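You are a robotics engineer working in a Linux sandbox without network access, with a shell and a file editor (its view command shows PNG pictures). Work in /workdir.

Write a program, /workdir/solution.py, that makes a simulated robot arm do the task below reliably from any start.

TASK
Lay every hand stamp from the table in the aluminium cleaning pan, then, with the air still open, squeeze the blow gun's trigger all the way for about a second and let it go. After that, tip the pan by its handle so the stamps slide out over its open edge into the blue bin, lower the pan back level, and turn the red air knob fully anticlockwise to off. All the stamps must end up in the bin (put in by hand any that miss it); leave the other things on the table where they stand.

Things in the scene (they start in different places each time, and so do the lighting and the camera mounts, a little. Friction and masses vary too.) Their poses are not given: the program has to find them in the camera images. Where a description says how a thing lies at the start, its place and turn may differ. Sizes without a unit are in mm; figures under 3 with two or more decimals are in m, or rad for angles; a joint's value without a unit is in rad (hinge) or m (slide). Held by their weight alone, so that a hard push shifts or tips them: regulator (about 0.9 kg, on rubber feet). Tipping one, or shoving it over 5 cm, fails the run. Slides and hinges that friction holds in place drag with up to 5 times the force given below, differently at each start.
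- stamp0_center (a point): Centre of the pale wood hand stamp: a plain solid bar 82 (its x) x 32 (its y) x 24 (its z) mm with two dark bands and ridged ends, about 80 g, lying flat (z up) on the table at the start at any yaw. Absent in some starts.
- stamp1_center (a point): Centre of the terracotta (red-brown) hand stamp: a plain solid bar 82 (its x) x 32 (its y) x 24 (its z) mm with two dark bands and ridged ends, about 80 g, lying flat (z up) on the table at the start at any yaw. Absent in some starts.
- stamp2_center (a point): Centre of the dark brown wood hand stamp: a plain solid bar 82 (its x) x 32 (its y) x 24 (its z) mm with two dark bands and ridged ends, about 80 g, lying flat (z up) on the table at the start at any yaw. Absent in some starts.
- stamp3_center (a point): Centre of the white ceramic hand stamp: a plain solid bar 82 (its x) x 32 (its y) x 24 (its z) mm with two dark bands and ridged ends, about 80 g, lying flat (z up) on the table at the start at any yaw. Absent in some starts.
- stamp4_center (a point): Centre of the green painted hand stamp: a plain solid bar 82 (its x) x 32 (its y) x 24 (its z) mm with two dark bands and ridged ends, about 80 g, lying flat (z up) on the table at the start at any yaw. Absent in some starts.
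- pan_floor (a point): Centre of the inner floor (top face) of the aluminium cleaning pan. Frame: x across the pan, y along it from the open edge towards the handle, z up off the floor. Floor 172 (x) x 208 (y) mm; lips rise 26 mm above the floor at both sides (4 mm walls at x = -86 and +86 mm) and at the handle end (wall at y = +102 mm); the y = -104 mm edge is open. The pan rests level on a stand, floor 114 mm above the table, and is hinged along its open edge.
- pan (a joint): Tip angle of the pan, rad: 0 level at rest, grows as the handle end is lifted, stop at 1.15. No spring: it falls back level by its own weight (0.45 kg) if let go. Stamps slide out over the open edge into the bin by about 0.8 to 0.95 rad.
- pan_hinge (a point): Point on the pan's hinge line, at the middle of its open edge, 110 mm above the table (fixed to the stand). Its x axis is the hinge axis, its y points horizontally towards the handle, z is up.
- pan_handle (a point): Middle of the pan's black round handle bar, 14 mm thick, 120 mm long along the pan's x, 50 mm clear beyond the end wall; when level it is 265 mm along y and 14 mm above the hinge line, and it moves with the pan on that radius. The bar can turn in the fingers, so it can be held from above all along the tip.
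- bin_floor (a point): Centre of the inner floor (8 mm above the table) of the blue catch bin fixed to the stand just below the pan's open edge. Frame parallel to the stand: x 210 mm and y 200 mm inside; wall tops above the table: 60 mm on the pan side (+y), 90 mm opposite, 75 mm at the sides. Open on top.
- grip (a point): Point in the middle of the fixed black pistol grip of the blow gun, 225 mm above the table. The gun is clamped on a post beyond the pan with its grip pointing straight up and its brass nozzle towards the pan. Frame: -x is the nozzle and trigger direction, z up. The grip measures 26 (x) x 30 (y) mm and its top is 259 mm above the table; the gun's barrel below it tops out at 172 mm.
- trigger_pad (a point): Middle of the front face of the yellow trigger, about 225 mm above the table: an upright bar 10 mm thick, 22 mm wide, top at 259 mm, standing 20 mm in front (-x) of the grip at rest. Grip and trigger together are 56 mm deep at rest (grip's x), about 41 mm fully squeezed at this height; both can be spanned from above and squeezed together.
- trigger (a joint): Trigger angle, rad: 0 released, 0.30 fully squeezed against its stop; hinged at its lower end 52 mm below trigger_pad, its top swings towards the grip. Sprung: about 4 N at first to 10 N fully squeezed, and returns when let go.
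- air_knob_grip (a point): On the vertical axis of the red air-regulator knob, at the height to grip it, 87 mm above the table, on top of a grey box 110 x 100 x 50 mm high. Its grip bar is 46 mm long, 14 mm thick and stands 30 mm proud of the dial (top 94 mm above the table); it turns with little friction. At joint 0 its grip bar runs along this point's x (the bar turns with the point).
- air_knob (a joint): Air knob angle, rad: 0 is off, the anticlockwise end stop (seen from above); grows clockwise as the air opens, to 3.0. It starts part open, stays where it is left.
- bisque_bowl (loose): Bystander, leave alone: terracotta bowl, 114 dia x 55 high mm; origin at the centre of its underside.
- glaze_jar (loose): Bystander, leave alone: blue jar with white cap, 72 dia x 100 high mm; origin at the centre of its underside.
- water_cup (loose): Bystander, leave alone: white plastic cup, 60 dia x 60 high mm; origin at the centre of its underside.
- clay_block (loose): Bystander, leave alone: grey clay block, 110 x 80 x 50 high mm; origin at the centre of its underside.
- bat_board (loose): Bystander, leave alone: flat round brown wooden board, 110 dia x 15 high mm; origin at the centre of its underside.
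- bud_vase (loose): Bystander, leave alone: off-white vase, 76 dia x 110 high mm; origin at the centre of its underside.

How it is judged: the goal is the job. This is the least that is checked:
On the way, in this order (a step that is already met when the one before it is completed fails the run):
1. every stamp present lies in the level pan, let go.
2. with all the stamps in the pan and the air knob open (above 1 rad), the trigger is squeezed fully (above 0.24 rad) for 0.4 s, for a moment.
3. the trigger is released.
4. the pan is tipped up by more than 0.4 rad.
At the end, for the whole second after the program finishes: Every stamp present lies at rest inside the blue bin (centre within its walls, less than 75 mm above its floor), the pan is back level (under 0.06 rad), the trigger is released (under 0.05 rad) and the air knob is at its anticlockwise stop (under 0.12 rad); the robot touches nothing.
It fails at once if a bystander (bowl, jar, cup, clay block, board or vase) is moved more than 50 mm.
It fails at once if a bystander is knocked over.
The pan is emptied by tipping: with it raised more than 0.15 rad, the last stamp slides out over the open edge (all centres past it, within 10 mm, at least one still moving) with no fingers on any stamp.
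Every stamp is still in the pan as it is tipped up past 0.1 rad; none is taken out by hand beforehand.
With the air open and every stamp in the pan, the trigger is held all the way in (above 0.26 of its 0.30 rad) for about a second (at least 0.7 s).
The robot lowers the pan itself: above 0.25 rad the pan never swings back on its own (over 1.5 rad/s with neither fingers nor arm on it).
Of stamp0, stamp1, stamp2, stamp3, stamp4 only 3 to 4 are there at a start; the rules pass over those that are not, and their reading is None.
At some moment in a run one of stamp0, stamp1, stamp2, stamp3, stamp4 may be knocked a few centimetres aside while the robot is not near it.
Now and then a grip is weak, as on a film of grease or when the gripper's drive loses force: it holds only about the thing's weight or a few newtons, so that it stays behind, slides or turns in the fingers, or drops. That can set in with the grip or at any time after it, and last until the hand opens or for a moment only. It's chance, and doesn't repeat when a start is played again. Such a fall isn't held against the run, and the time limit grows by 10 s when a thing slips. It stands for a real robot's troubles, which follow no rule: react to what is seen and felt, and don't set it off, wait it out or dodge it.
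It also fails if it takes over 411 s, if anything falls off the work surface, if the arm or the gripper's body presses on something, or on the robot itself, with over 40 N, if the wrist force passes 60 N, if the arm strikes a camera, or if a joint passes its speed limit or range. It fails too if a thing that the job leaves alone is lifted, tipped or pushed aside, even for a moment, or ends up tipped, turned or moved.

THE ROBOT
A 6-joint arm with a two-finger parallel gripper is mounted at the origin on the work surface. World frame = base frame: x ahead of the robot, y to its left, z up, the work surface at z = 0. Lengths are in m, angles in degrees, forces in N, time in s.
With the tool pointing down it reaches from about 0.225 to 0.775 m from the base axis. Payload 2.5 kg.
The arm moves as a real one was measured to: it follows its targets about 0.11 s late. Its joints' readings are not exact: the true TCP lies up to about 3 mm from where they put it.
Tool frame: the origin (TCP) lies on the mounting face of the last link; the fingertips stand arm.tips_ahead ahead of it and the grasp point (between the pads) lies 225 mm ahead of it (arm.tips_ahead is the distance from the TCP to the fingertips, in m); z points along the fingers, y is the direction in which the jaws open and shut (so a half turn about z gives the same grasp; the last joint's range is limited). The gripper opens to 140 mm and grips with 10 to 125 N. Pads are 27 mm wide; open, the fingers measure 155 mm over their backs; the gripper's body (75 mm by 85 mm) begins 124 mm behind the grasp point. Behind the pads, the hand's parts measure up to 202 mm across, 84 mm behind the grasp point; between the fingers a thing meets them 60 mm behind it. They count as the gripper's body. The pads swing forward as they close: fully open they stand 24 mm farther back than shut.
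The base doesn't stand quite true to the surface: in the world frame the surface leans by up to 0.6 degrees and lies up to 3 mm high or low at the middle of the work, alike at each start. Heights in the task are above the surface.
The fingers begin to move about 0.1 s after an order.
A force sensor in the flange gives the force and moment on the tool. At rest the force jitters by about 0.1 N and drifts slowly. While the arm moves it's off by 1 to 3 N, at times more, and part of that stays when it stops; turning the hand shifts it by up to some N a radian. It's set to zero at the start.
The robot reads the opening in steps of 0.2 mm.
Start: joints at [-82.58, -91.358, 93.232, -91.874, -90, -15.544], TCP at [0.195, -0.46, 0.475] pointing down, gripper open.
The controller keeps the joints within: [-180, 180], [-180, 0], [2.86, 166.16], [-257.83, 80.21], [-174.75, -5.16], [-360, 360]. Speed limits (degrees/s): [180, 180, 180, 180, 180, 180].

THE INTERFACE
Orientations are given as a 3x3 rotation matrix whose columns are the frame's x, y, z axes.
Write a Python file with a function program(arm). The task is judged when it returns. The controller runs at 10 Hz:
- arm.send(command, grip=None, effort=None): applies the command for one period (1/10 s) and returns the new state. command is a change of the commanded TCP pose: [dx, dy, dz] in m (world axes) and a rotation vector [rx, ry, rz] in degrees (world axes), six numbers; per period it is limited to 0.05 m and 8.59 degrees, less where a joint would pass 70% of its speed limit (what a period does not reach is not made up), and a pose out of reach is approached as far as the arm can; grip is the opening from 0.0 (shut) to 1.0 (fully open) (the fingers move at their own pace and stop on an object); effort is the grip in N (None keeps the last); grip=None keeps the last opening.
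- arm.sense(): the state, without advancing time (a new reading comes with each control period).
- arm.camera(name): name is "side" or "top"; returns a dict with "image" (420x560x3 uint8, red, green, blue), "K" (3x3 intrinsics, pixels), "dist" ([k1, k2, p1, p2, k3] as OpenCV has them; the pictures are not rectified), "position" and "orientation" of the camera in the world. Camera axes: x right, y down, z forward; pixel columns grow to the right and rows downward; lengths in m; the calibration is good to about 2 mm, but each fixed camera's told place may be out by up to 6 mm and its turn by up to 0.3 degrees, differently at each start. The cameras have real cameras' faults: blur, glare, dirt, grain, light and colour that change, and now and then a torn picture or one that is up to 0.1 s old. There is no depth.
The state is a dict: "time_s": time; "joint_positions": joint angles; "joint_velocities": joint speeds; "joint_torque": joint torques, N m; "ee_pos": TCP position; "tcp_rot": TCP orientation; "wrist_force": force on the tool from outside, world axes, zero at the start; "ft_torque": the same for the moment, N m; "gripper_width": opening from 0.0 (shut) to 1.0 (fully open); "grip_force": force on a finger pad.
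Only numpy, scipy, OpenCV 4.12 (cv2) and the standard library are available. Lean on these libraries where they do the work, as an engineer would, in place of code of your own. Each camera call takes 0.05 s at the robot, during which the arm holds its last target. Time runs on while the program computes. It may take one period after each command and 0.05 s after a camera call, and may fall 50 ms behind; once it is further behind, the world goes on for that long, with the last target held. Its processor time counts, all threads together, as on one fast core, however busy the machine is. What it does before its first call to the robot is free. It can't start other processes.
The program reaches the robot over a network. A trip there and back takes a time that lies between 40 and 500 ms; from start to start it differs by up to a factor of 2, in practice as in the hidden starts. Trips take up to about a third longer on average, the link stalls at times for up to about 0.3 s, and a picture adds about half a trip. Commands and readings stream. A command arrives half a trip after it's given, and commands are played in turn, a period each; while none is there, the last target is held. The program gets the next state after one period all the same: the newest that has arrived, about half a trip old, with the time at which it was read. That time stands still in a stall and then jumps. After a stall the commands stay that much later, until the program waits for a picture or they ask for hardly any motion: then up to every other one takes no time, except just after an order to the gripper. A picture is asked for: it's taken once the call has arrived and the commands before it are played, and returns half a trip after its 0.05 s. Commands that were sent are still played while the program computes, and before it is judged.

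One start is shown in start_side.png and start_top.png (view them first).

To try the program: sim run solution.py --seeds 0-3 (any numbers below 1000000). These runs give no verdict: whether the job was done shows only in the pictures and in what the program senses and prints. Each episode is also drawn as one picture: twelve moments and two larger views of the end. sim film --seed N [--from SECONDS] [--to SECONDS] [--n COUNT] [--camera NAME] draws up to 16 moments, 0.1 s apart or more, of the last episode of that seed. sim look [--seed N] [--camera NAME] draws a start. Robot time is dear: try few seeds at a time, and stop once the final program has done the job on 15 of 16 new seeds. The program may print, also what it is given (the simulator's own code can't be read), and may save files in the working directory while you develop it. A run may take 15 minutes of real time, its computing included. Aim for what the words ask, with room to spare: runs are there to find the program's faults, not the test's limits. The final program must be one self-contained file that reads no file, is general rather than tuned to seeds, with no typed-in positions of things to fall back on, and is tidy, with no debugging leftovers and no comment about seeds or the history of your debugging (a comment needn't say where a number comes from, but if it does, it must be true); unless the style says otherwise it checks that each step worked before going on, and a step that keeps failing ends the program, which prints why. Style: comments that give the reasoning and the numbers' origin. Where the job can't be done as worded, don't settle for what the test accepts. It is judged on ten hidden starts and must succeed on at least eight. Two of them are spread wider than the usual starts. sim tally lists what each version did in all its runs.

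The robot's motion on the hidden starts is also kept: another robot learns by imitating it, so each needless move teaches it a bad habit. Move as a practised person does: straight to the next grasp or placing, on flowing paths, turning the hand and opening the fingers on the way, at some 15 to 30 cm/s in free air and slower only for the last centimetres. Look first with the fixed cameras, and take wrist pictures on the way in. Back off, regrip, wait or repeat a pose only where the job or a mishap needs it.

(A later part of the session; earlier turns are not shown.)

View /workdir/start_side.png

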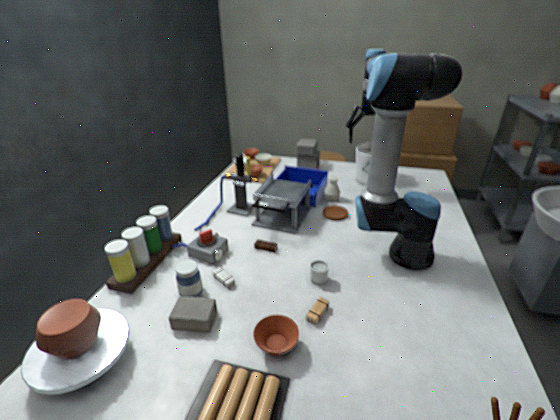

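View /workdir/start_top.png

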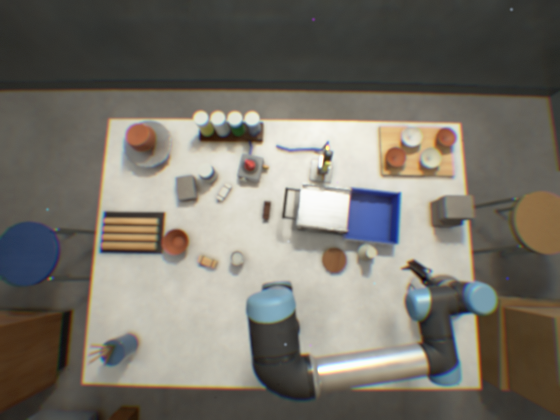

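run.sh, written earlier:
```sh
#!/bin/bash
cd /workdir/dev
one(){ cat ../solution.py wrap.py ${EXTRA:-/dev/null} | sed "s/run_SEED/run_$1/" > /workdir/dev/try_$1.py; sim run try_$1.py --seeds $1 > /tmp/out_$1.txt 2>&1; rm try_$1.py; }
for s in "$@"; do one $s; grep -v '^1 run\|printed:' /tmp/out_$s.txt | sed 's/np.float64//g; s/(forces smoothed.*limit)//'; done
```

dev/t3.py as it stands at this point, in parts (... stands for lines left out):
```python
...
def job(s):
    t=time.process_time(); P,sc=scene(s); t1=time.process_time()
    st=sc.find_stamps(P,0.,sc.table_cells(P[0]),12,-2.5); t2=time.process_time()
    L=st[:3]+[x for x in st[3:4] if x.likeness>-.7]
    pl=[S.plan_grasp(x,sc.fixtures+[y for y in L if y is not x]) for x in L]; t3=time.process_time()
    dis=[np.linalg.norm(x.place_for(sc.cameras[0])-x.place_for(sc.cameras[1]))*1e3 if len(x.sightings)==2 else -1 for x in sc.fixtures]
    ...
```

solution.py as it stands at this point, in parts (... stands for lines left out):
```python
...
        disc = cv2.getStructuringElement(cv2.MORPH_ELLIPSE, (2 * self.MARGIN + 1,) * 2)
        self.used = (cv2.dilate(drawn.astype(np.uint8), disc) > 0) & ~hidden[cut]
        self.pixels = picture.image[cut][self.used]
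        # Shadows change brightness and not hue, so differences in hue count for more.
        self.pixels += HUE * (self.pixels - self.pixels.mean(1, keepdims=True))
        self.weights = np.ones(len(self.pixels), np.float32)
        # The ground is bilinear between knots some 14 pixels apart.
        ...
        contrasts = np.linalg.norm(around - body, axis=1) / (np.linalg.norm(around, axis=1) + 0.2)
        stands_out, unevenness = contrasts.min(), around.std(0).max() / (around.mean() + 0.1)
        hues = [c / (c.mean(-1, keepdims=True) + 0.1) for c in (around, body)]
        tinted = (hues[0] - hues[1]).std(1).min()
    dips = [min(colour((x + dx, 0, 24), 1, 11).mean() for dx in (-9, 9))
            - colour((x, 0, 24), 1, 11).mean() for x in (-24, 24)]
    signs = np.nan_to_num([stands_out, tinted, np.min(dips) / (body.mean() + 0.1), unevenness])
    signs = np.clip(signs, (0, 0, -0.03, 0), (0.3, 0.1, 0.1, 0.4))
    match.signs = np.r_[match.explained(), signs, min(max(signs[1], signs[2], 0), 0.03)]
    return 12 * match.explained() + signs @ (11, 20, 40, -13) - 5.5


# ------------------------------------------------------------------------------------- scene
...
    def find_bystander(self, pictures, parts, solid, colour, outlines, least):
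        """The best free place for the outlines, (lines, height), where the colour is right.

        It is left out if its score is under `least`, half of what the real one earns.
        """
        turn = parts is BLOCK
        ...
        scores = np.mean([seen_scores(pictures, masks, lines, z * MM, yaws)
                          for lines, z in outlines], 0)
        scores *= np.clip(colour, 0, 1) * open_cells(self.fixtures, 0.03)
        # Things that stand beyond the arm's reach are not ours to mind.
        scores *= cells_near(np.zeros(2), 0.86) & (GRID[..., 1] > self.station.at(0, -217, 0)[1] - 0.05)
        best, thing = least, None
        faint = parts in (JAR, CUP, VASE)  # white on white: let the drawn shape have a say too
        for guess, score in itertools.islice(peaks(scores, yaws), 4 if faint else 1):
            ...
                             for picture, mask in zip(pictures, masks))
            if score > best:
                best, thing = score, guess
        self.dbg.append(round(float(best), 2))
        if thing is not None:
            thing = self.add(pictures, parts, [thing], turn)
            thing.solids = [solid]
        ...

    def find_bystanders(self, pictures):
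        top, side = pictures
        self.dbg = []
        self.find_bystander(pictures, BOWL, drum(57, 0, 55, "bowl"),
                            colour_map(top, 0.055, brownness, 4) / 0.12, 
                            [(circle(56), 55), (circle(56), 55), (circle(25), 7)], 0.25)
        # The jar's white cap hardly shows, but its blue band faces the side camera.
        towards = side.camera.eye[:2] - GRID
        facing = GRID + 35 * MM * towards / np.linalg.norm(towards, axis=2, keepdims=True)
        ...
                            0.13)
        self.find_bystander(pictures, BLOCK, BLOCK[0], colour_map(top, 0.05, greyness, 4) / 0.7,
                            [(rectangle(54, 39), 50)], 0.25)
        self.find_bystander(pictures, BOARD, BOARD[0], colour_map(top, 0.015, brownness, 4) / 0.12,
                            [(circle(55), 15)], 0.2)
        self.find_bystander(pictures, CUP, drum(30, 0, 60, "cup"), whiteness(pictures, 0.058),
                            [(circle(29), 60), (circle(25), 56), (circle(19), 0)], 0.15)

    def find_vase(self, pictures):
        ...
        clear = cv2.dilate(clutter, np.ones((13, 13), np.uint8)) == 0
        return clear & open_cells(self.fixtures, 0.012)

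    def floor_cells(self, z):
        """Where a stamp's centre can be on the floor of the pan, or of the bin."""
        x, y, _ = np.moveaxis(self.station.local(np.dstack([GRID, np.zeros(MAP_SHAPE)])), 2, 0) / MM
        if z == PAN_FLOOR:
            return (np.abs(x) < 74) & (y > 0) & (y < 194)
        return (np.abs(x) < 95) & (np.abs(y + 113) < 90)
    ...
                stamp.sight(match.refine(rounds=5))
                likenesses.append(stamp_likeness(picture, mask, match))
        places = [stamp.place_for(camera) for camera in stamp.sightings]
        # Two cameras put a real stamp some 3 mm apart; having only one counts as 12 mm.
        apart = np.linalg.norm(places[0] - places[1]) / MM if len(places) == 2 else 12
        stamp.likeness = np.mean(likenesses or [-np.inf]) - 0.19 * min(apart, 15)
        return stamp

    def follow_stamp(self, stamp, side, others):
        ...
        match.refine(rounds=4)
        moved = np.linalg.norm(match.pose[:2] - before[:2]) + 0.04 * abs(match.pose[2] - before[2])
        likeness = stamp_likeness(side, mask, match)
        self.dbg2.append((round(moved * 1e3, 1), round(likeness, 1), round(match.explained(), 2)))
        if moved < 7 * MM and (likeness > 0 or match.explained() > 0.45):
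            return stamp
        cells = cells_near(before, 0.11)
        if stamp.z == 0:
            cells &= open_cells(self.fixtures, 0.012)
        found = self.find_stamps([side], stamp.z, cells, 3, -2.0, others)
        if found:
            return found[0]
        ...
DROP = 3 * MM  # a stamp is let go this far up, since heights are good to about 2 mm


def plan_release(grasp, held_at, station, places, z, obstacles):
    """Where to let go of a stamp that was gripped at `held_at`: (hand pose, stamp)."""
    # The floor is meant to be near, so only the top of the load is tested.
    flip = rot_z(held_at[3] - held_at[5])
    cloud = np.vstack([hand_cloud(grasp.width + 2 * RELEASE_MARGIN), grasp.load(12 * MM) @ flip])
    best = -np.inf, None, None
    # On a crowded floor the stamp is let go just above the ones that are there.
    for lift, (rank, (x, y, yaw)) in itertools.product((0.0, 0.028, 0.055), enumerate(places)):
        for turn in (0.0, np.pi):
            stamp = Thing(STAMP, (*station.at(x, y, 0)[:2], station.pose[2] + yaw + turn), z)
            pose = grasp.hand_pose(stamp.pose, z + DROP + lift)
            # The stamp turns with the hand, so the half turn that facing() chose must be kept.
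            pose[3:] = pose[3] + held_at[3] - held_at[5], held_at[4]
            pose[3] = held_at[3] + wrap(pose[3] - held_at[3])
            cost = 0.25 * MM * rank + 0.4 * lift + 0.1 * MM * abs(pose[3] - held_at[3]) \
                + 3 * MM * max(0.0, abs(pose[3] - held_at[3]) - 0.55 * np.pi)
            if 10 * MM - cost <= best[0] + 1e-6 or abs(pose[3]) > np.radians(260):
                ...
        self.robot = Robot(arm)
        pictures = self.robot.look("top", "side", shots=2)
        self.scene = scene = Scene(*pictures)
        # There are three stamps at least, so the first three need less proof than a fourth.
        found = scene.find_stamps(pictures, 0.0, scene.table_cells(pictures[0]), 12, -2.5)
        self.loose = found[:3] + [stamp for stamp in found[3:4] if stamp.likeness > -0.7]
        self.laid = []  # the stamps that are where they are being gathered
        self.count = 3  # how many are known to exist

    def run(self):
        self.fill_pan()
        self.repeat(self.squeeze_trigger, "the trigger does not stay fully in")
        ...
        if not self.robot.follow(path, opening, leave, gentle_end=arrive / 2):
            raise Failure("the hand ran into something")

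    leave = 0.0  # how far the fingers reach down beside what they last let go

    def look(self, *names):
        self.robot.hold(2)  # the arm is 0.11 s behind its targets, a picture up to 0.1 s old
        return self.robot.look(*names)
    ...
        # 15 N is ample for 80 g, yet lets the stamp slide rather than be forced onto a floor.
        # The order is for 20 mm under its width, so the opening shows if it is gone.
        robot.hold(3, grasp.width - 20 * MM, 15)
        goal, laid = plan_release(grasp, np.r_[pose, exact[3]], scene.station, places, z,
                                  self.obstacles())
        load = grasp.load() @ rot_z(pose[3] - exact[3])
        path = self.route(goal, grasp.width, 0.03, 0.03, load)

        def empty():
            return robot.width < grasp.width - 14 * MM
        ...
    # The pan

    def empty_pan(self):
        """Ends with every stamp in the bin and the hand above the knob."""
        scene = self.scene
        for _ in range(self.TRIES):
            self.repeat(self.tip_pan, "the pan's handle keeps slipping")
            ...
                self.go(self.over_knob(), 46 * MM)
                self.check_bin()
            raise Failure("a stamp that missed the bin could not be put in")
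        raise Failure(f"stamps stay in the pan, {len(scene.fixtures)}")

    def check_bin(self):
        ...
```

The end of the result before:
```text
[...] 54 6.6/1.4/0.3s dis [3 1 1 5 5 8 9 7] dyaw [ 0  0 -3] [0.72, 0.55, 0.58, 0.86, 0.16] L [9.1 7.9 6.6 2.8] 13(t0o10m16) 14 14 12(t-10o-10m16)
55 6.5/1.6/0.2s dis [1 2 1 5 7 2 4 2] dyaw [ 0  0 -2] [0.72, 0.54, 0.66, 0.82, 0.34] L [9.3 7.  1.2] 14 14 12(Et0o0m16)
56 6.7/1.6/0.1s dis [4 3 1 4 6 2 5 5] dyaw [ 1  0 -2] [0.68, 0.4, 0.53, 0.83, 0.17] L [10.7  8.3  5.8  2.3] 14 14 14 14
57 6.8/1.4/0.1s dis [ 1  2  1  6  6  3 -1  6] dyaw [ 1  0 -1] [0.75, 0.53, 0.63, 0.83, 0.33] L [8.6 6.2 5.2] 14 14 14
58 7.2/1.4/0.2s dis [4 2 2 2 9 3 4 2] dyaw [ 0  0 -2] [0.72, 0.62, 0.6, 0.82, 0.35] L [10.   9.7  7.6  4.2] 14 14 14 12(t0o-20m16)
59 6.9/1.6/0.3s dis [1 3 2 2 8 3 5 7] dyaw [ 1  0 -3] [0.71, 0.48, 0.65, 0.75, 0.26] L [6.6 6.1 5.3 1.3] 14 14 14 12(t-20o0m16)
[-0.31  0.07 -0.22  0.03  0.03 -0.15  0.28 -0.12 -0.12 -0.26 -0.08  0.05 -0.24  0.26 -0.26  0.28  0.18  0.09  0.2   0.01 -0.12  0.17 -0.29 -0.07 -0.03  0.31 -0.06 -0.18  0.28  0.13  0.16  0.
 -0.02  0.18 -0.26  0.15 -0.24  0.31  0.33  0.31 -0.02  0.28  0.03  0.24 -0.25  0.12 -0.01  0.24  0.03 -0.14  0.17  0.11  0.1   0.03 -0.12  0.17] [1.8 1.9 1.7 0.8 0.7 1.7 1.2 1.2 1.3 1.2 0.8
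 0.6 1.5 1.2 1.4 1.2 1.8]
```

```bash
cd /workdir/dev; cat t8.py h.py; cat capture.py; nproc
```

```text
from t3 import *
def job(s):
    P,sc=scene(s); log=[]
    f=S.Scene.fit_stamp
    def g(*a):
        r=f(*a); log.append((a[2],r)); return r
    sc.fit_stamp=g
    st=sc.find_stamps(P,0.,sc.table_cells(P[0]),12,-2.5)
    if s==12: print([(a.round(3),r.pose.round(3),round(r.likeness,1)) for a,r in log[:6]])
    out=[]
    for k,x in enumerate(st):
        if x.likeness<1.5:
            c=((x.pose[:2]-S.MAP_CORNER)/S.CELL)[::-1]
            im=np.hstack([cv2.resize(cv2.warpAffine(p.map(.024),cv2.getRotationMatrix2D(tuple(c),-np.degrees(x.pose[2]),1)+np.c_[np.zeros((2,2)),(16,24)-c],(32,48)),None,fx=3,fy=3) for p in P])*200
            im=im.clip(0,255).astype(np.uint8); cv2.putText(im,f'{s}/{k} {x.likeness:.1f} {x.pose[0]:.2f},{x.pose[1]:.2f}',(0,12),0,.45,(255,0,0),1); out.append(im)
    return out,sc.dbg,len(sc.fixtures)
R=Pool(4).map(job,range(int(sys.argv[1]),int(sys.argv[2]))); I=sum([r[0] for r in R],[]); I+=[I[0]*0]*(-len(I)%8)
print(np.min([r[1] for r in R],0),[r[2] for r in R])
save('/tmp/a.png',np.vstack([np.hstack(I[i:i+8]) for i in range(0,len(I),8)]))
import os
os.environ['OMP_NUM_THREADS']=os.environ['OPENBLAS_NUM_THREADS']='1'
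import pickle,cv2,numpy as np,time,sys
cv2.setNumThreads(1)
np.set_printoptions(precision=3,suppress=True,linewidth=220)
from multiprocessing import Pool
from common import load,save
def draw(S,pic,things,crop,k=2):
    (u0,u1,v0,v1)=crop
    im=cv2.resize((pic.image[v0:v1,u0:u1]/1.2).clip(0,1)**.8*255,None,fx=k,fy=k,interpolation=cv2.INTER_CUBIC).clip(0,255).astype(np.uint8)
    for t in things:
        o,A=t.frame
        col=(255,0,255) if t.parts is S.STAMP else (0,255,0)
        for p in t.parts:
            uv=((pic.camera.project(p.corners@A.T+o)-(u0,v0)+.5)*k-.5)*8
            cv2.polylines(im,[cv2.convexHull(uv.round().astype(np.int32))],True,col,1,cv2.LINE_AA,3)
    return im
import numpy as np, pickle, time, os
def program(arm):
    s=arm.sense()
    out={'side':[], 'top':[], 's':s}
    for i in range(3):
        for n in ('top','side'):
            out[n].append(arm.camera(n))
    pickle.dump(out,open('/workdir/data/cap_%d.pkl'%int(time.time()*1000),'wb'))
4
```

```bash
cd /workdir; python3 - <<'E'
s=open('solution.py').read()
s=s.replace('''    match.signs = np.r_[match.explained(), signs, min(max(signs[1], signs[2], 0), 0.03)]
    return 12 * match.explained() + signs @ (11, 20, 40, -13) - 5.5
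''','''    match.signs = np.r_[match.explained(), signs]
    return 13.5 * match.explained() + signs @ (8, 18, 54, -21) - 4.4
''').replace("- 0.19 * min(apart, 15)","- 0.26 * min(apart, 15)")
open('solution.py','w').write(s)
E
cd dev; python3 t8.py 0 60
```

View /tmp/a.png

```text
[(array([0.399, 0.414, 0.419]), array([0.4  , 0.418, 0.446]), np.float64(8.4)), (array([0.471, 0.186, 1.466]), array([0.469, 0.188, 1.398]), np.float64(8.1)), (array([ 0.309, -0.54 ,  1.676]), array([ 0.307, -0.534,  1.785]), np.float64(-4.6)), (array([ 0.311, -0.562,  1.676]), array([ 0.309, -0.554,  1.749]), np.float64(-7.9)), (array([ 0.307, -0.518,  1.676]), array([ 0.307, -0.518,  1.793]), np.float64(-7.7)), (array([0.426, 0.03 , 1.676]), array([0.422, 0.038, 1.768]), np.float64(-2.9))]
[0.57 0.34 0.4  0.4  0.16] [8, 8, 8, 8, 8, 8, 8, 8, 8, 8, 8, 8, 8, 8, 8, 8, 8, 8, 8, 8, 8, 8, 8, 8, 8, 8, 8, 8, 8, 8, 8, 8, 8, 8, 8, 8, 8, 8, 8, 8, 8, 8, 8, 8, 8, 8, 8, 8, 8, 8, 8, 8, 8, 8, 8, 8, 8, 8, 8, 8]
```

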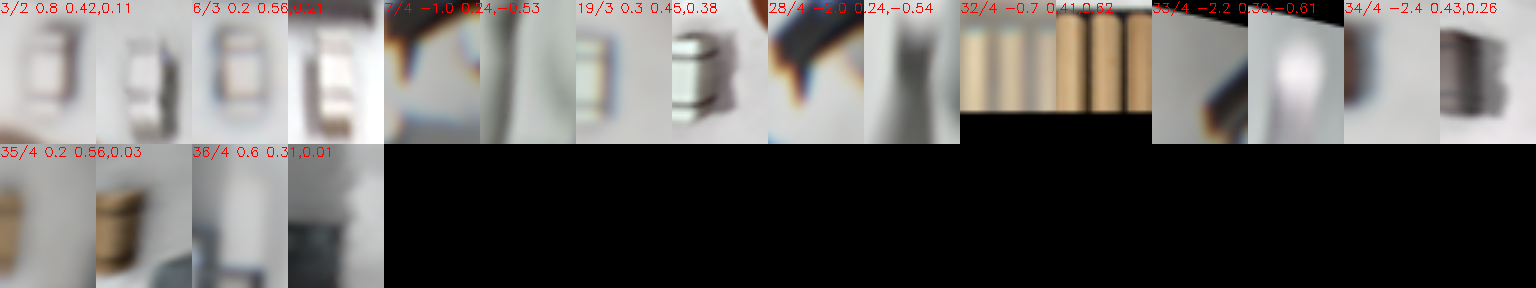

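```bash
cd /workdir/dev; cat > t12.py <<'E'
from t3 import *
s=int(sys.argv[1]); g=np.array(eval(sys.argv[2])); P,sc=scene(s)
masks=[p.hidden(sc.fixtures,.004) for p in P]; ims=[]
for p,m in zip(P,masks):
    M=S.Match(p,S.STAMP,g,0.,m); print(M.visible); M.refine(rounds=5); print(M.pose,S.stamp_likeness(p,m,M),M.signs)
    uv=p.camera.project(np.r_[g[:2],0]).astype(int); c=(uv[0]-40,uv[0]+40,uv[1]-40,uv[1]+40)
    ims+=[draw(S,p,[],c,5),draw(S,p,sc.fixtures+[S.Thing(S.STAMP,M.pose)],c,5)]
save('/tmp/a.png',np.hstack(ims))
E
python3 t12.py 12 "[.426,.03,1.676]"
```

View /tmp/a.png

```text
1.0
[0.421 0.038 1.686] 0.5306509556156849 [ 0.378  0.154  0.095 -0.001  0.146]
1.0
[0.422 0.036 1.8  ] -5.494314055757025 [ 0.32   0.072  0.028 -0.03   0.232]
```

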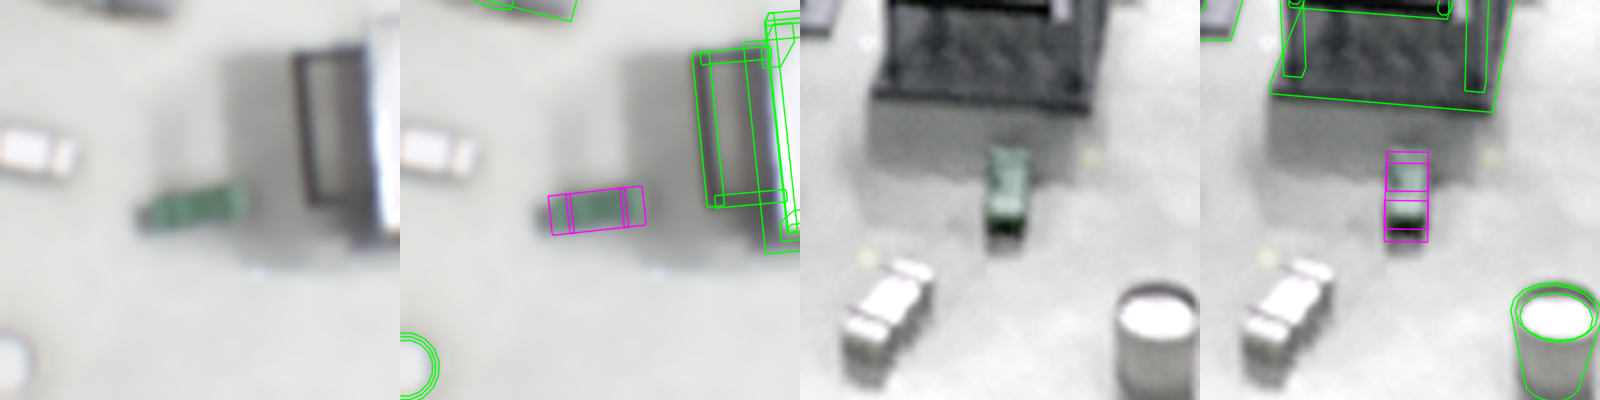

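```bash
cd /workdir/dev; cat > t11.py <<'E'
from t3 import *
def job(s):
    P,sc=scene(s); d=load(s); out=[]
    truth=[x for x in sc.find_stamps(P,0.,sc.table_cells(P[0]),12,-3.2 if s==12 else -.5) if .24<x.pose[0]<.7 and -.06<x.pose[1]<.55][:3 if s in(19,12) else 4]
    sl=S.stamp_likeness; f=S.Scene.fit_stamp; cur=[]
    def l(p,h,m):
        r=sl(p,h,m); cur.append((p.camera.name,m.signs)); return r
    def g(*a):
        cur.clear(); r=f(*a)
        if cur:
            pl=[r.place_for(c) for c in r.sightings]; ap=np.linalg.norm(pl[0]-pl[1])*1e3 if len(pl)==2 else 12
            near=min(np.linalg.norm(t.pose[:2]-r.pose[:2]) for t in truth); dup=any(S.overlap(t,r) for t in truth)
            if near<.005 or not dup: out.append((s,near<.005,dict(cur),r.pose,ap,near))
        return r
    S.stamp_likeness=l; sc.fit_stamp=g
    for pics in (P,[S.Picture(p.camera,d[p.camera.name][2:],p.robot) for p in P]): sc.find_stamps(pics,0.,sc.table_cells(pics[0]),12,-2.5)
    S.stamp_likeness=sl
    gaps=[S.clearance(np.r_[a.pose[:2],0,a.pose[2],0],S.skin([S.STAMP[0].corners.reshape(2,4,3)*1e3],3),[b],.1)[0] for a in truth for b in truth if a is not b]
    return out,len(truth),min(gaps)
if __name__=='__main__':
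    R=Pool(4).map(job,range(60)); print(''.join(str(r[1]) for r in R),np.sort([r[2] for r in R])[:15]); pickle.dump(sum([r[0] for r in R],[]),open('cands.pkl','wb'))
E
python3 t11.py; cat > t13.py <<'E'
from h import *
from scipy.optimize import minimize
A=pickle.load(open('cands.pkl','rb')); y=np.array([a[1] for a in A])*2-1
def fit(f):
    F=np.array([np.r_[1,f(np.array(list(a[2].values()))),min(a[4],15)/100] for a in A])
    o=minimize(lambda w:np.logaddexp(0,-y*(F@w)).sum()+.001*w@w,np.zeros(F.shape[1])); w=o.x; v=F@w
    print(w,round(o.fun,1)); print(' low true',[(A[i][0],round(float(v[i]),1)) for i in np.argsort(v) if y[i]>0][:10]); print(' high false',[(A[i][0],round(float(v[i]),1),round(A[i][5]*1e3)) for i in np.argsort(-v) if y[i]<0][:10])
T=np.array([max(v[2] for v in a[2].values()) for a in A]); print([(A[i][0],round(float(T[i]),3),A[i][3][:2].round(2).tolist()) for i in np.argsort(-T) if y[i]<0][:12]); print(np.percentile(T[y>0],[5,15,25,50]))
fit(lambda X:X.mean(0))
fit(lambda X:np.r_[X.mean(0),X[:,2].max()])
fit(lambda X:np.c_[X[:,[0,1,3]],np.sqrt(X[:,2]),X[:,4]].mean(0))
fit(lambda X:np.c_[X[:,[0,1,2,3]],X[:,4]*(X[:,2]<.04)].mean(0))
fit(lambda X:np.c_[X[:,[0,1,2,3]],X[:,4]*np.maximum(0,1-X[:,2]/.05)].mean(0))
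fit(lambda X:np.c_[X[:,[0,1,4]],np.maximum(X[:,2],X[:,3])].mean(0))
fit(lambda X:np.c_[X[:,[0,1,4]],np.maximum(X[:,2],X[:,3]).clip(0,.05)].mean(0))
E
python3 t13.py
```

```text
334333443333344334334433343343434444444433444333434344434344 [0.021 0.021 0.022 0.024 0.024 0.025 0.026 0.027 0.027 0.027 0.027 0.028 0.028 0.028 0.03 ]
[(13, 0.095, [0.71, 0.6]), (33, 0.079, [0.8, 0.51]), (4, 0.075, [0.24, -0.43]), (56, 0.072, [0.45, 0.53]), (48, 0.068, [0.79, 0.57]), (2, 0.064, [0.7, 0.63]), (0, 0.061, [0.76, 0.54]), (25, 0.061, [0.7, -0.56]), (10, 0.06, [0.8, 0.52]), (48, 0.06, [0.79, 0.57]), (10, 0.059, [0.8, 0.52]), (9, 0.057, [0.45, 0.56])]
[0.005 0.016 0.097 0.1  ]
[ -3.747   9.839  10.633  40.73   67.298 -12.507 -38.458] 18.3
 low true [(12, -1.2), (12, -0.8), (6, -0.0), (6, 0.1), (3, 0.7), (3, 1.1), (50, 1.8), (50, 2.1), (55, 2.4), (55, 2.8)]
 high false [(36, -0.9, 256), (7, -0.9, 742), (36, -0.9, 256), (7, -1.1, 742), (32, -1.7, 216), (11, -2.0, 614), (9, -2.1, 384), (35, -2.3, 505), (5, -2.5, 512), (2, -2.5, 557)]
[ -4.324  10.913   8.072  21.426  67.833 -13.804  32.387 -36.829] 16.3
 low true [(6, -0.0), (6, 0.0), (12, 0.2), (3, 0.5), (12, 0.5), (3, 0.9), (50, 1.6), (50, 1.9), (55, 2.4), (55, 2.8)]
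 high false [(36, -0.9, 256), (36, -0.9, 256), (7, -1.1, 742), (7, -1.2, 742), (32, -1.8, 216), (11, -2.2, 614), (9, -2.2, 384), (35, -2.3, 505), (19, -2.5, 42), (35, -2.6, 50)]
[ -6.208  12.346   3.898  66.744  29.828 -16.087 -35.292] 15.2
 low true [(3, -0.1), (6, 0.4), (12, 0.4), (3, 0.4), (6, 0.4), (12, 0.9), (50, 1.3), (50, 1.4), (55, 2.2), (55, 2.7)]
 high false [(36, -0.9, 256), (36, -1.2, 256), (32, -1.2, 216), (7, -1.2, 742), (7, -1.3, 742), (9, -1.8, 384), (35, -1.9, 505), (42, -2.0, 37), (9, -2.2, 370), (35, -2.2, 48)]
[ -3.413  10.211  10.034  33.577  66.422 -15.642 -39.786] 17.1
 low true [(12, -0.7), (12, -0.3), (6, -0.1), (6, -0.0), (3, 0.7), (3, 1.1), (50, 1.9), (50, 2.3), (55, 2.5), (55, 2.9)]
 high false [(36, -0.8, 256), (7, -0.9, 742), (36, -0.9, 256), (7, -1.0, 742), (32, -1.6, 216), (11, -2.0, 614), (41, -2.4, 38), (5, -2.4, 512), (19, -2.4, 42), (35, -2.5, 505)]
[ -3.332  10.753   8.929  27.073  66.23  -20.373 -39.933] 16.3
 low true [(12, -0.4), (6, -0.1), (6, -0.1), (12, 0.3), (3, 0.4), (3, 0.9), (50, 1.9), (50, 2.2), (55, 2.5), (55, 2.9)]
 high false [(36, -0.9, 256), (36, -1.0, 256), (7, -1.1, 742), (7, -1.2, 742), (32, -1.5, 216), (11, -2.1, 614), (19, -2.1, 42), (41, -2.2, 38), (35, -2.2, 50), (35, -2.2, 48)]
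[ -5.096  12.225   2.917 -14.581  82.427 -39.623] 18.0
 low true [(6, -0.3), (6, -0.2), (3, 0.2), (12, 0.5), (3, 0.5), (12, 1.0), (42, 2.3), (50, 2.3), (59, 2.6), (50, 2.6)]
 high false [(36, -0.8, 256), (36, -0.9, 256), (7, -1.1, 742), (7, -1.2, 742), (11, -1.4, 614), (32, -1.8, 216), (35, -2.2, 505), (42, -2.2, 37), (35, -2.5, 48), (35, -2.5, 50)]
[ -5.133  13.612   8.959 -15.71   94.75  -48.739] 25.4
 low true [(12, -0.5), (6, 0.2), (12, 0.3), (6, 0.3), (3, 1.1), (42, 1.2), (55, 1.3), (3, 1.4), (59, 1.8), (59, 1.8)]
 high false [(36, -0.2, 256), (36, -0.2, 256), (11, -0.3, 614), (7, -0.5, 742), (7, -0.7, 742), (42, -1.1, 37), (32, -1.4, 216), (35, -1.7, 505), (28, -1.9, 783), (2, -2.0, 557)]
```

```bash
cd /workdir; python3 - <<'E'
s=open('solution.py').read()
def rep(a,b):
    global s
    assert s.count(a)==1,(s.count(a),a)
    s=s.replace(a,b)
rep('''    match.signs = np.r_[match.explained(), signs]
    return 13.5 * match.explained() + signs @ (8, 18, 54, -21) - 4.4
''','''    return 12.3 * match.explained() + signs @ (4, 30, 67, -16) - 6.2
''')
rep("tinted = (hues[0] - hues[1]).std(1).min()","tinted = np.sqrt((hues[0] - hues[1]).std(1).min())")
rep("(0.3, 0.1, 0.1, 0.4))","(0.3, 0.316, 0.1, 0.4))")
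rep('''        # Two cameras put a real stamp some 3 mm apart; having only one counts as 12 mm.
        apart = np.linalg.norm(places[0] - places[1]) / MM if len(places) == 2 else 12
        stamp.likeness = np.mean(likenesses or [-np.inf]) - 0.26 * min(apart, 15)
''','''        # Two cameras put a real stamp some 3 mm apart; a camera that cannot see it counts as 12.
        apart = 3 if len(places) == len(pictures) else 12
        if len(places) == 2:
            apart = np.linalg.norm(places[0] - places[1]) / MM
        stamp.likeness = np.mean(likenesses or [-np.inf]) - 0.35 * min(apart, 15)
''')
rep("cells, 3, -2.0, others)","cells, 3, 0.0, others)")
rep("HUE = 1.0\n","")
rep('''        # Shadows change brightness and not hue, so differences in hue count for more.
        self.pixels += HUE * (self.pixels - self.pixels.mean(1, keepdims=True))''','''        # Shadows change brightness and not hue, so differences in hue count double.
        self.pixels += self.pixels - self.pixels.mean(1, keepdims=True)''')
rep('''        self.dbg2.append((round(moved * 1e3, 1), round(likeness, 1), round(match.explained(), 2)))
''','')
rep('''
    dbg2 = []
''','')
rep('''        self.dbg.append(round(float(best), 2))
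''','')
rep('''        self.dbg = []
''','')
rep('''        # There are three stamps at least, so the first three need less proof than a fourth.
        found = scene.find_stamps(pictures, 0.0, scene.table_cells(pictures[0]), 12, -2.5)
        self.loose = found[:3] + [stamp for stamp in found[3:4] if stamp.likeness > -0.7]
''','''        # The hand and its shadow now lie over the table beyond the hinge; that is searched later.
        cells = scene.table_cells(pictures[0]) & (scene.station_grid()[1] > 0)
        # There are three stamps at least, so the first three need less proof than a fourth.
        found = scene.find_stamps(pictures, 0.0, cells, 12, -2.5)
        self.loose = found[:3] + [stamp for stamp in found[3:4] if stamp.likeness > -1]
''')
rep('''        self.count = 3  # how many are known to exist
''','''        self.count = 3  # how many are known to exist
        self.leave = 0.0  # how far the fingers reach down beside what they last let go
''')
rep('''    leave = 0.0  # how far the fingers reach down beside what they last let go

''','')
rep('''    def floor_cells(self, z):
        """Where a stamp's centre can be on the floor of the pan, or of the bin."""
        x, y, _ = np.moveaxis(self.station.local(np.dstack([GRID, np.zeros(MAP_SHAPE)])), 2, 0) / MM
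''','''    def station_grid(self):
        """The x and y of the map's cells in the station's frame, in mm."""
        cells = self.station.local(np.dstack([GRID, np.zeros(MAP_SHAPE)])) / MM
        return cells[..., 0], cells[..., 1]

    def floor_cells(self, z):
        """Where a stamp's centre can be on the floor of the pan, or of the bin."""
        x, y = self.station_grid()
''')
rep('''        # Things that stand beyond the arm's reach are not ours to mind.
        scores *= cells_near(np.zeros(2), 0.86) & (GRID[..., 1] > self.station.at(0, -217, 0)[1] - 0.05)
''','''        # The hand never goes beyond the arm's reach, nor past the bin's far wall.
        scores *= cells_near(np.zeros(2), 0.86) & (self.station_grid()[1] > -270)
''')
rep("It is left out if its score is under `least`, half of what the real one earns.","It is left out if its score is under `least`, half or less of what it usually earns.")
rep("brownness, 4) / 0.12, \n","brownness, 4) / 0.12,\n")
rep("""        self.find_bystander(pictures, BOWL, drum(57, 0, 55, "bowl"),
                            colour_map(top, 0.055, brownness, 4) / 0.12,
                            [(circle(56), 55), (circle(56), 55), (circle(25), 7)], 0.25)
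""","""        rim = circle(56), 55  # it counts twice, as the bottom is in shadow
        self.find_bystander(pictures, BOWL, drum(57, 0, 55, "bowl"),
                            colour_map(top, 0.055, brownness, 4) / 0.12,
                            [rim, rim, (circle(25), 7)], 0.25)
""")
rep("(circle(19), 0)], 0.15)","(circle(19), 0)], 0.12)")
rep('''f"stamps stay in the pan, {len(scene.fixtures)}"''','''"stamps stay in the pan however often it is tipped"''')
rep('''        """Ends with every stamp in the bin and the hand above the knob."""
        scene = self.scene
''','''        """Ends with every stamp in the bin and the hand above the knob."""
''')
# plan_release
rep('''def plan_release(grasp, held_at, station, places, z, obstacles):
    """Where to let go of a stamp that was gripped at `held_at`: (hand pose, stamp)."""
    # The floor is meant to be near, so only the top of the load is tested.
    flip = rot_z(held_at[3] - held_at[5])
    cloud = np.vstack([hand_cloud(grasp.width + 2 * RELEASE_MARGIN), grasp.load(12 * MM) @ flip])
''','''def plan_release(grasp, held_at, flip, station, places, z, obstacles):
    """Where to let go of a stamp that was gripped at `held_at`: (hand pose, stamp).

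    `flip` is the half turn, if any, by which the hand was turned from the grasp's own pose.
    """
    # The floor is meant to be near, so only the top of the load is tested.
    cloud = np.vstack([hand_cloud(grasp.width + 2 * RELEASE_MARGIN),
                       grasp.load(12 * MM) @ rot_z(flip)])
''')
rep('''            # The stamp turns with the hand, so the half turn that facing() chose must be kept.
            pose[3:] = pose[3] + held_at[3] - held_at[5], held_at[4]
            pose[3] = held_at[3] + wrap(pose[3] - held_at[3])
''','''            pose[3:] = held_at[3] + wrap(pose[3] + flip - held_at[3]), held_at[4]
''')
rep('''        goal, laid = plan_release(grasp, np.r_[pose, exact[3]], scene.station, places, z,
                                  self.obstacles())
        load = grasp.load() @ rot_z(pose[3] - exact[3])
        path = self.route(goal, grasp.width, 0.03, 0.03, load)
''','''        flip = pose[3] - exact[3]
        goal, laid = plan_release(grasp, pose, flip, scene.station, places, z, self.obstacles())
        path = self.route(goal, grasp.width, 0.03, 0.03, grasp.load() @ rot_z(flip))
''')
open('solution.py','w').write(s)
E
cd dev; sed -i 's/a\[1\].local/a[2].local/' wrap.py t10.py; sed -i 's/ {sc.dbg}//; s/sc.table_cells(P\[0\]),12/sc.table_cells(P[0])\&(sc.station_grid()[1]>0),12/; s/x.likeness>-.7/x.likeness>-1/' t3.py; python3 t3.py 0 60 | sed 's/dis.*\] L/L/' | cut -c1-70 | paste - -; ./run.sh 6
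```

```text
0 6.0/1.2/0.1s L [13.2 11.7 10.8] 14 14 14	1 5.8/1.4/0.1s L [17.7 14.8 11.4] 14 14 14
2 6.4/1.6/0.2s L [16.1 14.8 10.9  7.4] 14 14 14 13(t10o0m16)	3 6.7/1.5/0.5s L [15.6 13.3  0.4] 13(t0o10m16) 12(Et0o0m16) 14
4 6.7/1.3/0.2s L [12.3 11.9  8.1] 12(t0o20m16) 14 14	5 6.3/1.9/0.3s L [15.1 13.3  9.4] 14 14 12(Et0o0m16)
6 6.9/1.3/0.4s L [14.1 10.7 10.1  0.4] 14 12(t20o0m16) 12(t0o-20m16) 1	7 6.8/1.3/0.7s L [14.9 10.5  9.1  4.2] 11(t30o0m16) 12(t-10o10m16) 13(
8 6.3/1.1/0.1s L [18.4 17.9 15. ] 14 14 14	9 5.9/2.3/0.4s L [15.7 12.5 12.2 -1.8 -2.1] 12(t10o10m16) 14 12(t20o0m
10 6.8/1.2/0.4s L [14.4  9.2  8.4] 12(t-10o-10m16) 12(Et0o0m16) 14	11 6.3/1.2/0.1s L [15.7 14.  13.5] 14 13(t0o10m16) 14
12 6.5/1.5/0.1s L [14.3  8.5  1. ] 13(t0o10m16) 14 14	13 6.5/1.4/0.4s L [15.5 15.4 12.9  7. ] 13(t0o10m16) 14 14 12(t20o0m16
14 6.4/1.4/0.1s L [15.1 15.  14.2  5.5] 14 14 14 14	15 6.5/1.4/0.8s L [16.3 11.6  5.8] 13(t0o10m16) 11(Et-10o0m16) 14
16 6.7/1.3/0.6s L [15.2  6.9  4.4] 14 11(Et-10o0m16) 14	17 7.0/1.3/0.2s L [18.1 14.2 13.9  5.1] 14 13(t10o0m16) 14 14
18 6.7/1.6/1.2s L [17.6 16.5  9.2] 14 14 7(t10o0m8)	19 6.6/1.4/1.1s L [16.9 10.4 10.1] 14 14 8(t0o0m16)
20 6.4/1.3/0.2s L [14.3 14.1 13.8  4.6] 14 12(t0o-20m16) 14 14	21 6.4/1.3/0.1s L [15.2 11.8 11.2  6.3] 14 14 14 14
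22 6.7/1.3/0.1s L [16.1 14.1 14.1] 14 14 14	23 6.2/1.3/0.1s L [13.8 12.9  6.8] 12(t0o-20m16) 14 14
24 6.4/1.5/0.4s L [15.9 15.3 10.7] 12(Et0o0m16) 12(Et0o0m16) 14	25 6.6/1.6/0.8s L [15.1 14.1 12.   9.8] 14 14 14 10(t0o-20m12)
26 5.9/1.2/0.1s L [16.9 14.9 13.3] 14 14 14	27 6.2/1.3/0.1s L [12.2 11.2  6.8] 14 14 14
28 6.3/1.4/0.3s L [15.6 15.  12.8  7.4] 14 12(Et0o0m16) 14 14	29 6.9/1.5/0.1s L [14.6 14.3 12.8] 14 14 14
30 6.5/1.3/0.4s L [14.9 14.8 14.8  6. ] 12(t0o0m12) 14 13(t0o0m16) 12(	31 6.4/1.4/0.1s L [17.  15.  10.3] 14 14 14
32 6.2/2.2/0.1s L [14.8 14.5 13.8  6.9 -1.2] 14 14 14 14	33 6.6/1.4/0.4s L [16.7 16.6 12.4  7.3] 12(Et0o0m16) 13(t10o0m16) 14 1
34 6.4/1.4/0.1s L [14.1  8.   7.8  3.3] 14 14 13(t0o0m16) 14	35 6.2/1.1/0.1s L [17.7 12.7 12.2  9.9] 14 14 14 13(t0o10m16)
36 6.7/1.3/0.1s L [13.7 12.1 11.8  3.8 -1.1] 14 14 14 14	37 5.9/1.3/0.1s L [13.4 13.2 12.   7.4] 14 14 14 14
38 6.2/1.2/0.4s L [14.  10.4  9.4  3.1] 14 12(Et0o0m16) 14 14	39 6.9/1.4/0.4s L [14.8 12.2 12.1  8.4] 14 12(Et0o0m16) 14 14
40 6.3/1.5/0.1s L [14.2 13.3  7.4] 14 14 14	41 6.6/1.4/0.9s L [14.  13.6  9.3] 14 14 11(t40o0m16)
42 6.3/1.3/0.4s L [11.9  9.9  9.2  3.8] 12(t10o10m16) 12(Et0o0m16) 14 	43 6.0/1.4/0.1s L [16.6 15.9 13.9  6.1] 14 14 14 14
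44 6.2/1.5/0.3s L [14.3 13.2  8.6  5.8] 14 12(Et0o0m16) 13(t0o10m16) 1	45 6.4/1.3/0.1s L [15.8 11.7  6.9] 14 14 14
46 6.4/1.3/0.1s L [15.3 14.6 11.6] 14 14 14	47 6.2/1.3/0.1s L [13.2 11.6  6. ] 14 14 14
48 6.2/1.2/1.0s L [15.5 15.4 10.9  9.9] 14 10(Et20o0m16) 14 13(t10o0m1	49 6.6/1.7/0.1s L [16.3 15.6  3.8] 13(t10o0m16) 14 14
50 7.1/1.7/0.3s L [17.1 16.1 12.9  1.8] 14 13(t10o0m16) 14 12(t-10o-10	51 7.1/1.4/0.3s L [15.9 12.1 10.2] 14 13(t0o0m16) 12(Et0o0m16)
52 6.1/1.1/0.1s L [14.3 14.3 13.5  6.4] 14 14 14(t0o0m16) 14	53 6.8/1.3/0.1s L [12.7 11.5 11.1  9. ] 14 14 14 14
54 7.0/1.3/0.3s L [15.9 12.8 12.2  3.5] 13(t0o10m16) 14 14 12(t-10o-10	55 7.0/1.4/0.2s L [15.7 11.9  2.7] 14 14 12(Et0o0m16)
56 6.2/1.5/0.1s L [16.8 14.6 10.1  3.8] 14 14 14 14	57 7.0/1.6/0.1s L [15.8 10.5  7.9] 14 14 14
58 6.8/1.5/0.2s L [17.4 15.9 13.   7.1] 14 14 14 12(t0o-20m16)	59 7.1/1.4/0.3s L [12.7 11.8  9.1  4.2] 14 14 14 12(t-20o0m16)
[-0.31  0.07 -0.22  0.03  0.03 -0.15  0.28 -0.12 -0.12 -0.26 -0.08  0.	 -0.02  0.18 -0.26  0.15 -0.24  0.31  0.33  0.31 -0.02  0.28  0.03  0.
 0.6 1.5 1.2 1.4 1.2 1.8]	
seed 6: ran (55.3 s, 3.48 s of it while the program computed)
  peaks : {'wrist_N': 29.1, 'joint_speed': 0.36}
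      0.0-  3.0 __init__ ([([566.9, 345.5, 149.4], 14.2), ([294.3, 369.1, 130.7], 10.8), ([532.4, -27.4, 91.1], 10.3), ([564.5, 207.7, 109.3], 0.6)], 8)
      6.9-  6.9 sight_fingers (0, [-0.3, -0.9, 0.8], [])
      6.3- 11.0 carry (True, ('S', 0, 0, 16, [-36.0, 146.0]), 'F', 3.4)
     14.3- 14.3 sight_fingers (1, [-2.7, -0.9, 0.1], [[0.8, -0.5]])
     13.7- 18.7 carry (True, ('S', 0, 0, 16, [36.0, 146.0]), 'F', 4.6)
     21.0- 21.0 sight_fingers (2, [-1.8, -1.3, -2.5], [[1.0, -4.8]])
     20.4- 24.9 carry (True, ('S', 20, 0, 16, [-36.0, 48.0]), 'F', 7.9)
     28.2- 28.2 sight_fingers (3, [-1.5, -2.6, -2.7], [[0.0, 2.4]])
     28.2- 28.4 follow_stamp LOST
     27.7- 28.4 carry (False, None, 'F', 1.8)
    a stamp was not where expected, or slipped: looking for it
     28.4- 29.8 take_stock (True, 'count', 3, 'laid', [([33.4, 146.8], 11.9), ([-36.2, 52.8], 5.8), ([-33.5, 142.1], -9.0)], 'loose', [])
     32.6- 34.1 take_stock (True, 'count', 3, 'laid', [([32.5, 145.9], 9.6), ([-38.3, 143.6], 4.4), ([-36.2, 52.8], 5.8)], 'loose', [])
     34.8- 35.7 grip_fixed ('lag', 4, 'w', 41.0, 'shift', [0.9, -0.1], 'F', 11.5)
     34.1- 36.8 squeeze_trigger (True, 'held', 1.2, 'wmin', 40.8, 'F', 11.5)
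     39.5- 40.1 grip_fixed ('lag', 4, 'w', 13.2, 'shift', [0.0, 0.0], 'F', 7.9)
     36.8- 45.9 tip_pan (True, 'F', 28.6)
     49.1- 49.1 sight_fingers (4, [-1.2, -2.6, -3.2], [[0.1, -2.5]])
     48.1- 49.2 check_bin (True, 'count', 3, 'bin', [12.8, 11.2, 5.8], 'loose', [])
     50.1- 50.7 grip_fixed ('lag', 4, 'w', 13.6, 'shift', [0.0, 0.0], 'F', 4.0)
     50.7- 52.8 turn_to_stop (np.True_, 'past', (-0.117), 'Tz', -0.13, (-0.23), 'F', 10.9)
seed 6 drawn, picture: /workdir/dev/pics/film_68_6.png
```

View /workdir/dev/pics/film_68_6.png

```bash
cd /workdir/dev; cat > show.py <<'E'
from h import *
sys.path.insert(0,'/workdir'); import solution as S
L=pickle.load(open(f'/workdir/data/run_{sys.argv[1]}.pkl','rb'))
ims=[]
for t,pose,op,st,P in L['pics']:
    if len(sys.argv)>2 and not float(sys.argv[2])<=t<=float(sys.argv[3]): continue
    for n,im,eye in P:
        im=(im.astype(np.float32)/1.25).clip(0,1)*255; im=im.astype(np.uint8).copy()
        if n=='top': im=cv2.resize(im[105:315,130:410],None,fx=2,fy=2,interpolation=cv2.INTER_CUBIC)
        cv2.putText(im,f'{t:.1f}',(5,20),0,.7,(255,0,0),2); ims.append(im)
ims+=[ims[0]*0]*(-len(ims)%3)
save('/tmp/a.png',np.vstack([np.hstack(ims[i:i+3]) for i in range(0,len(ims),3)]))
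E
python3 show.py 6 27 50
```

View /tmp/a.png

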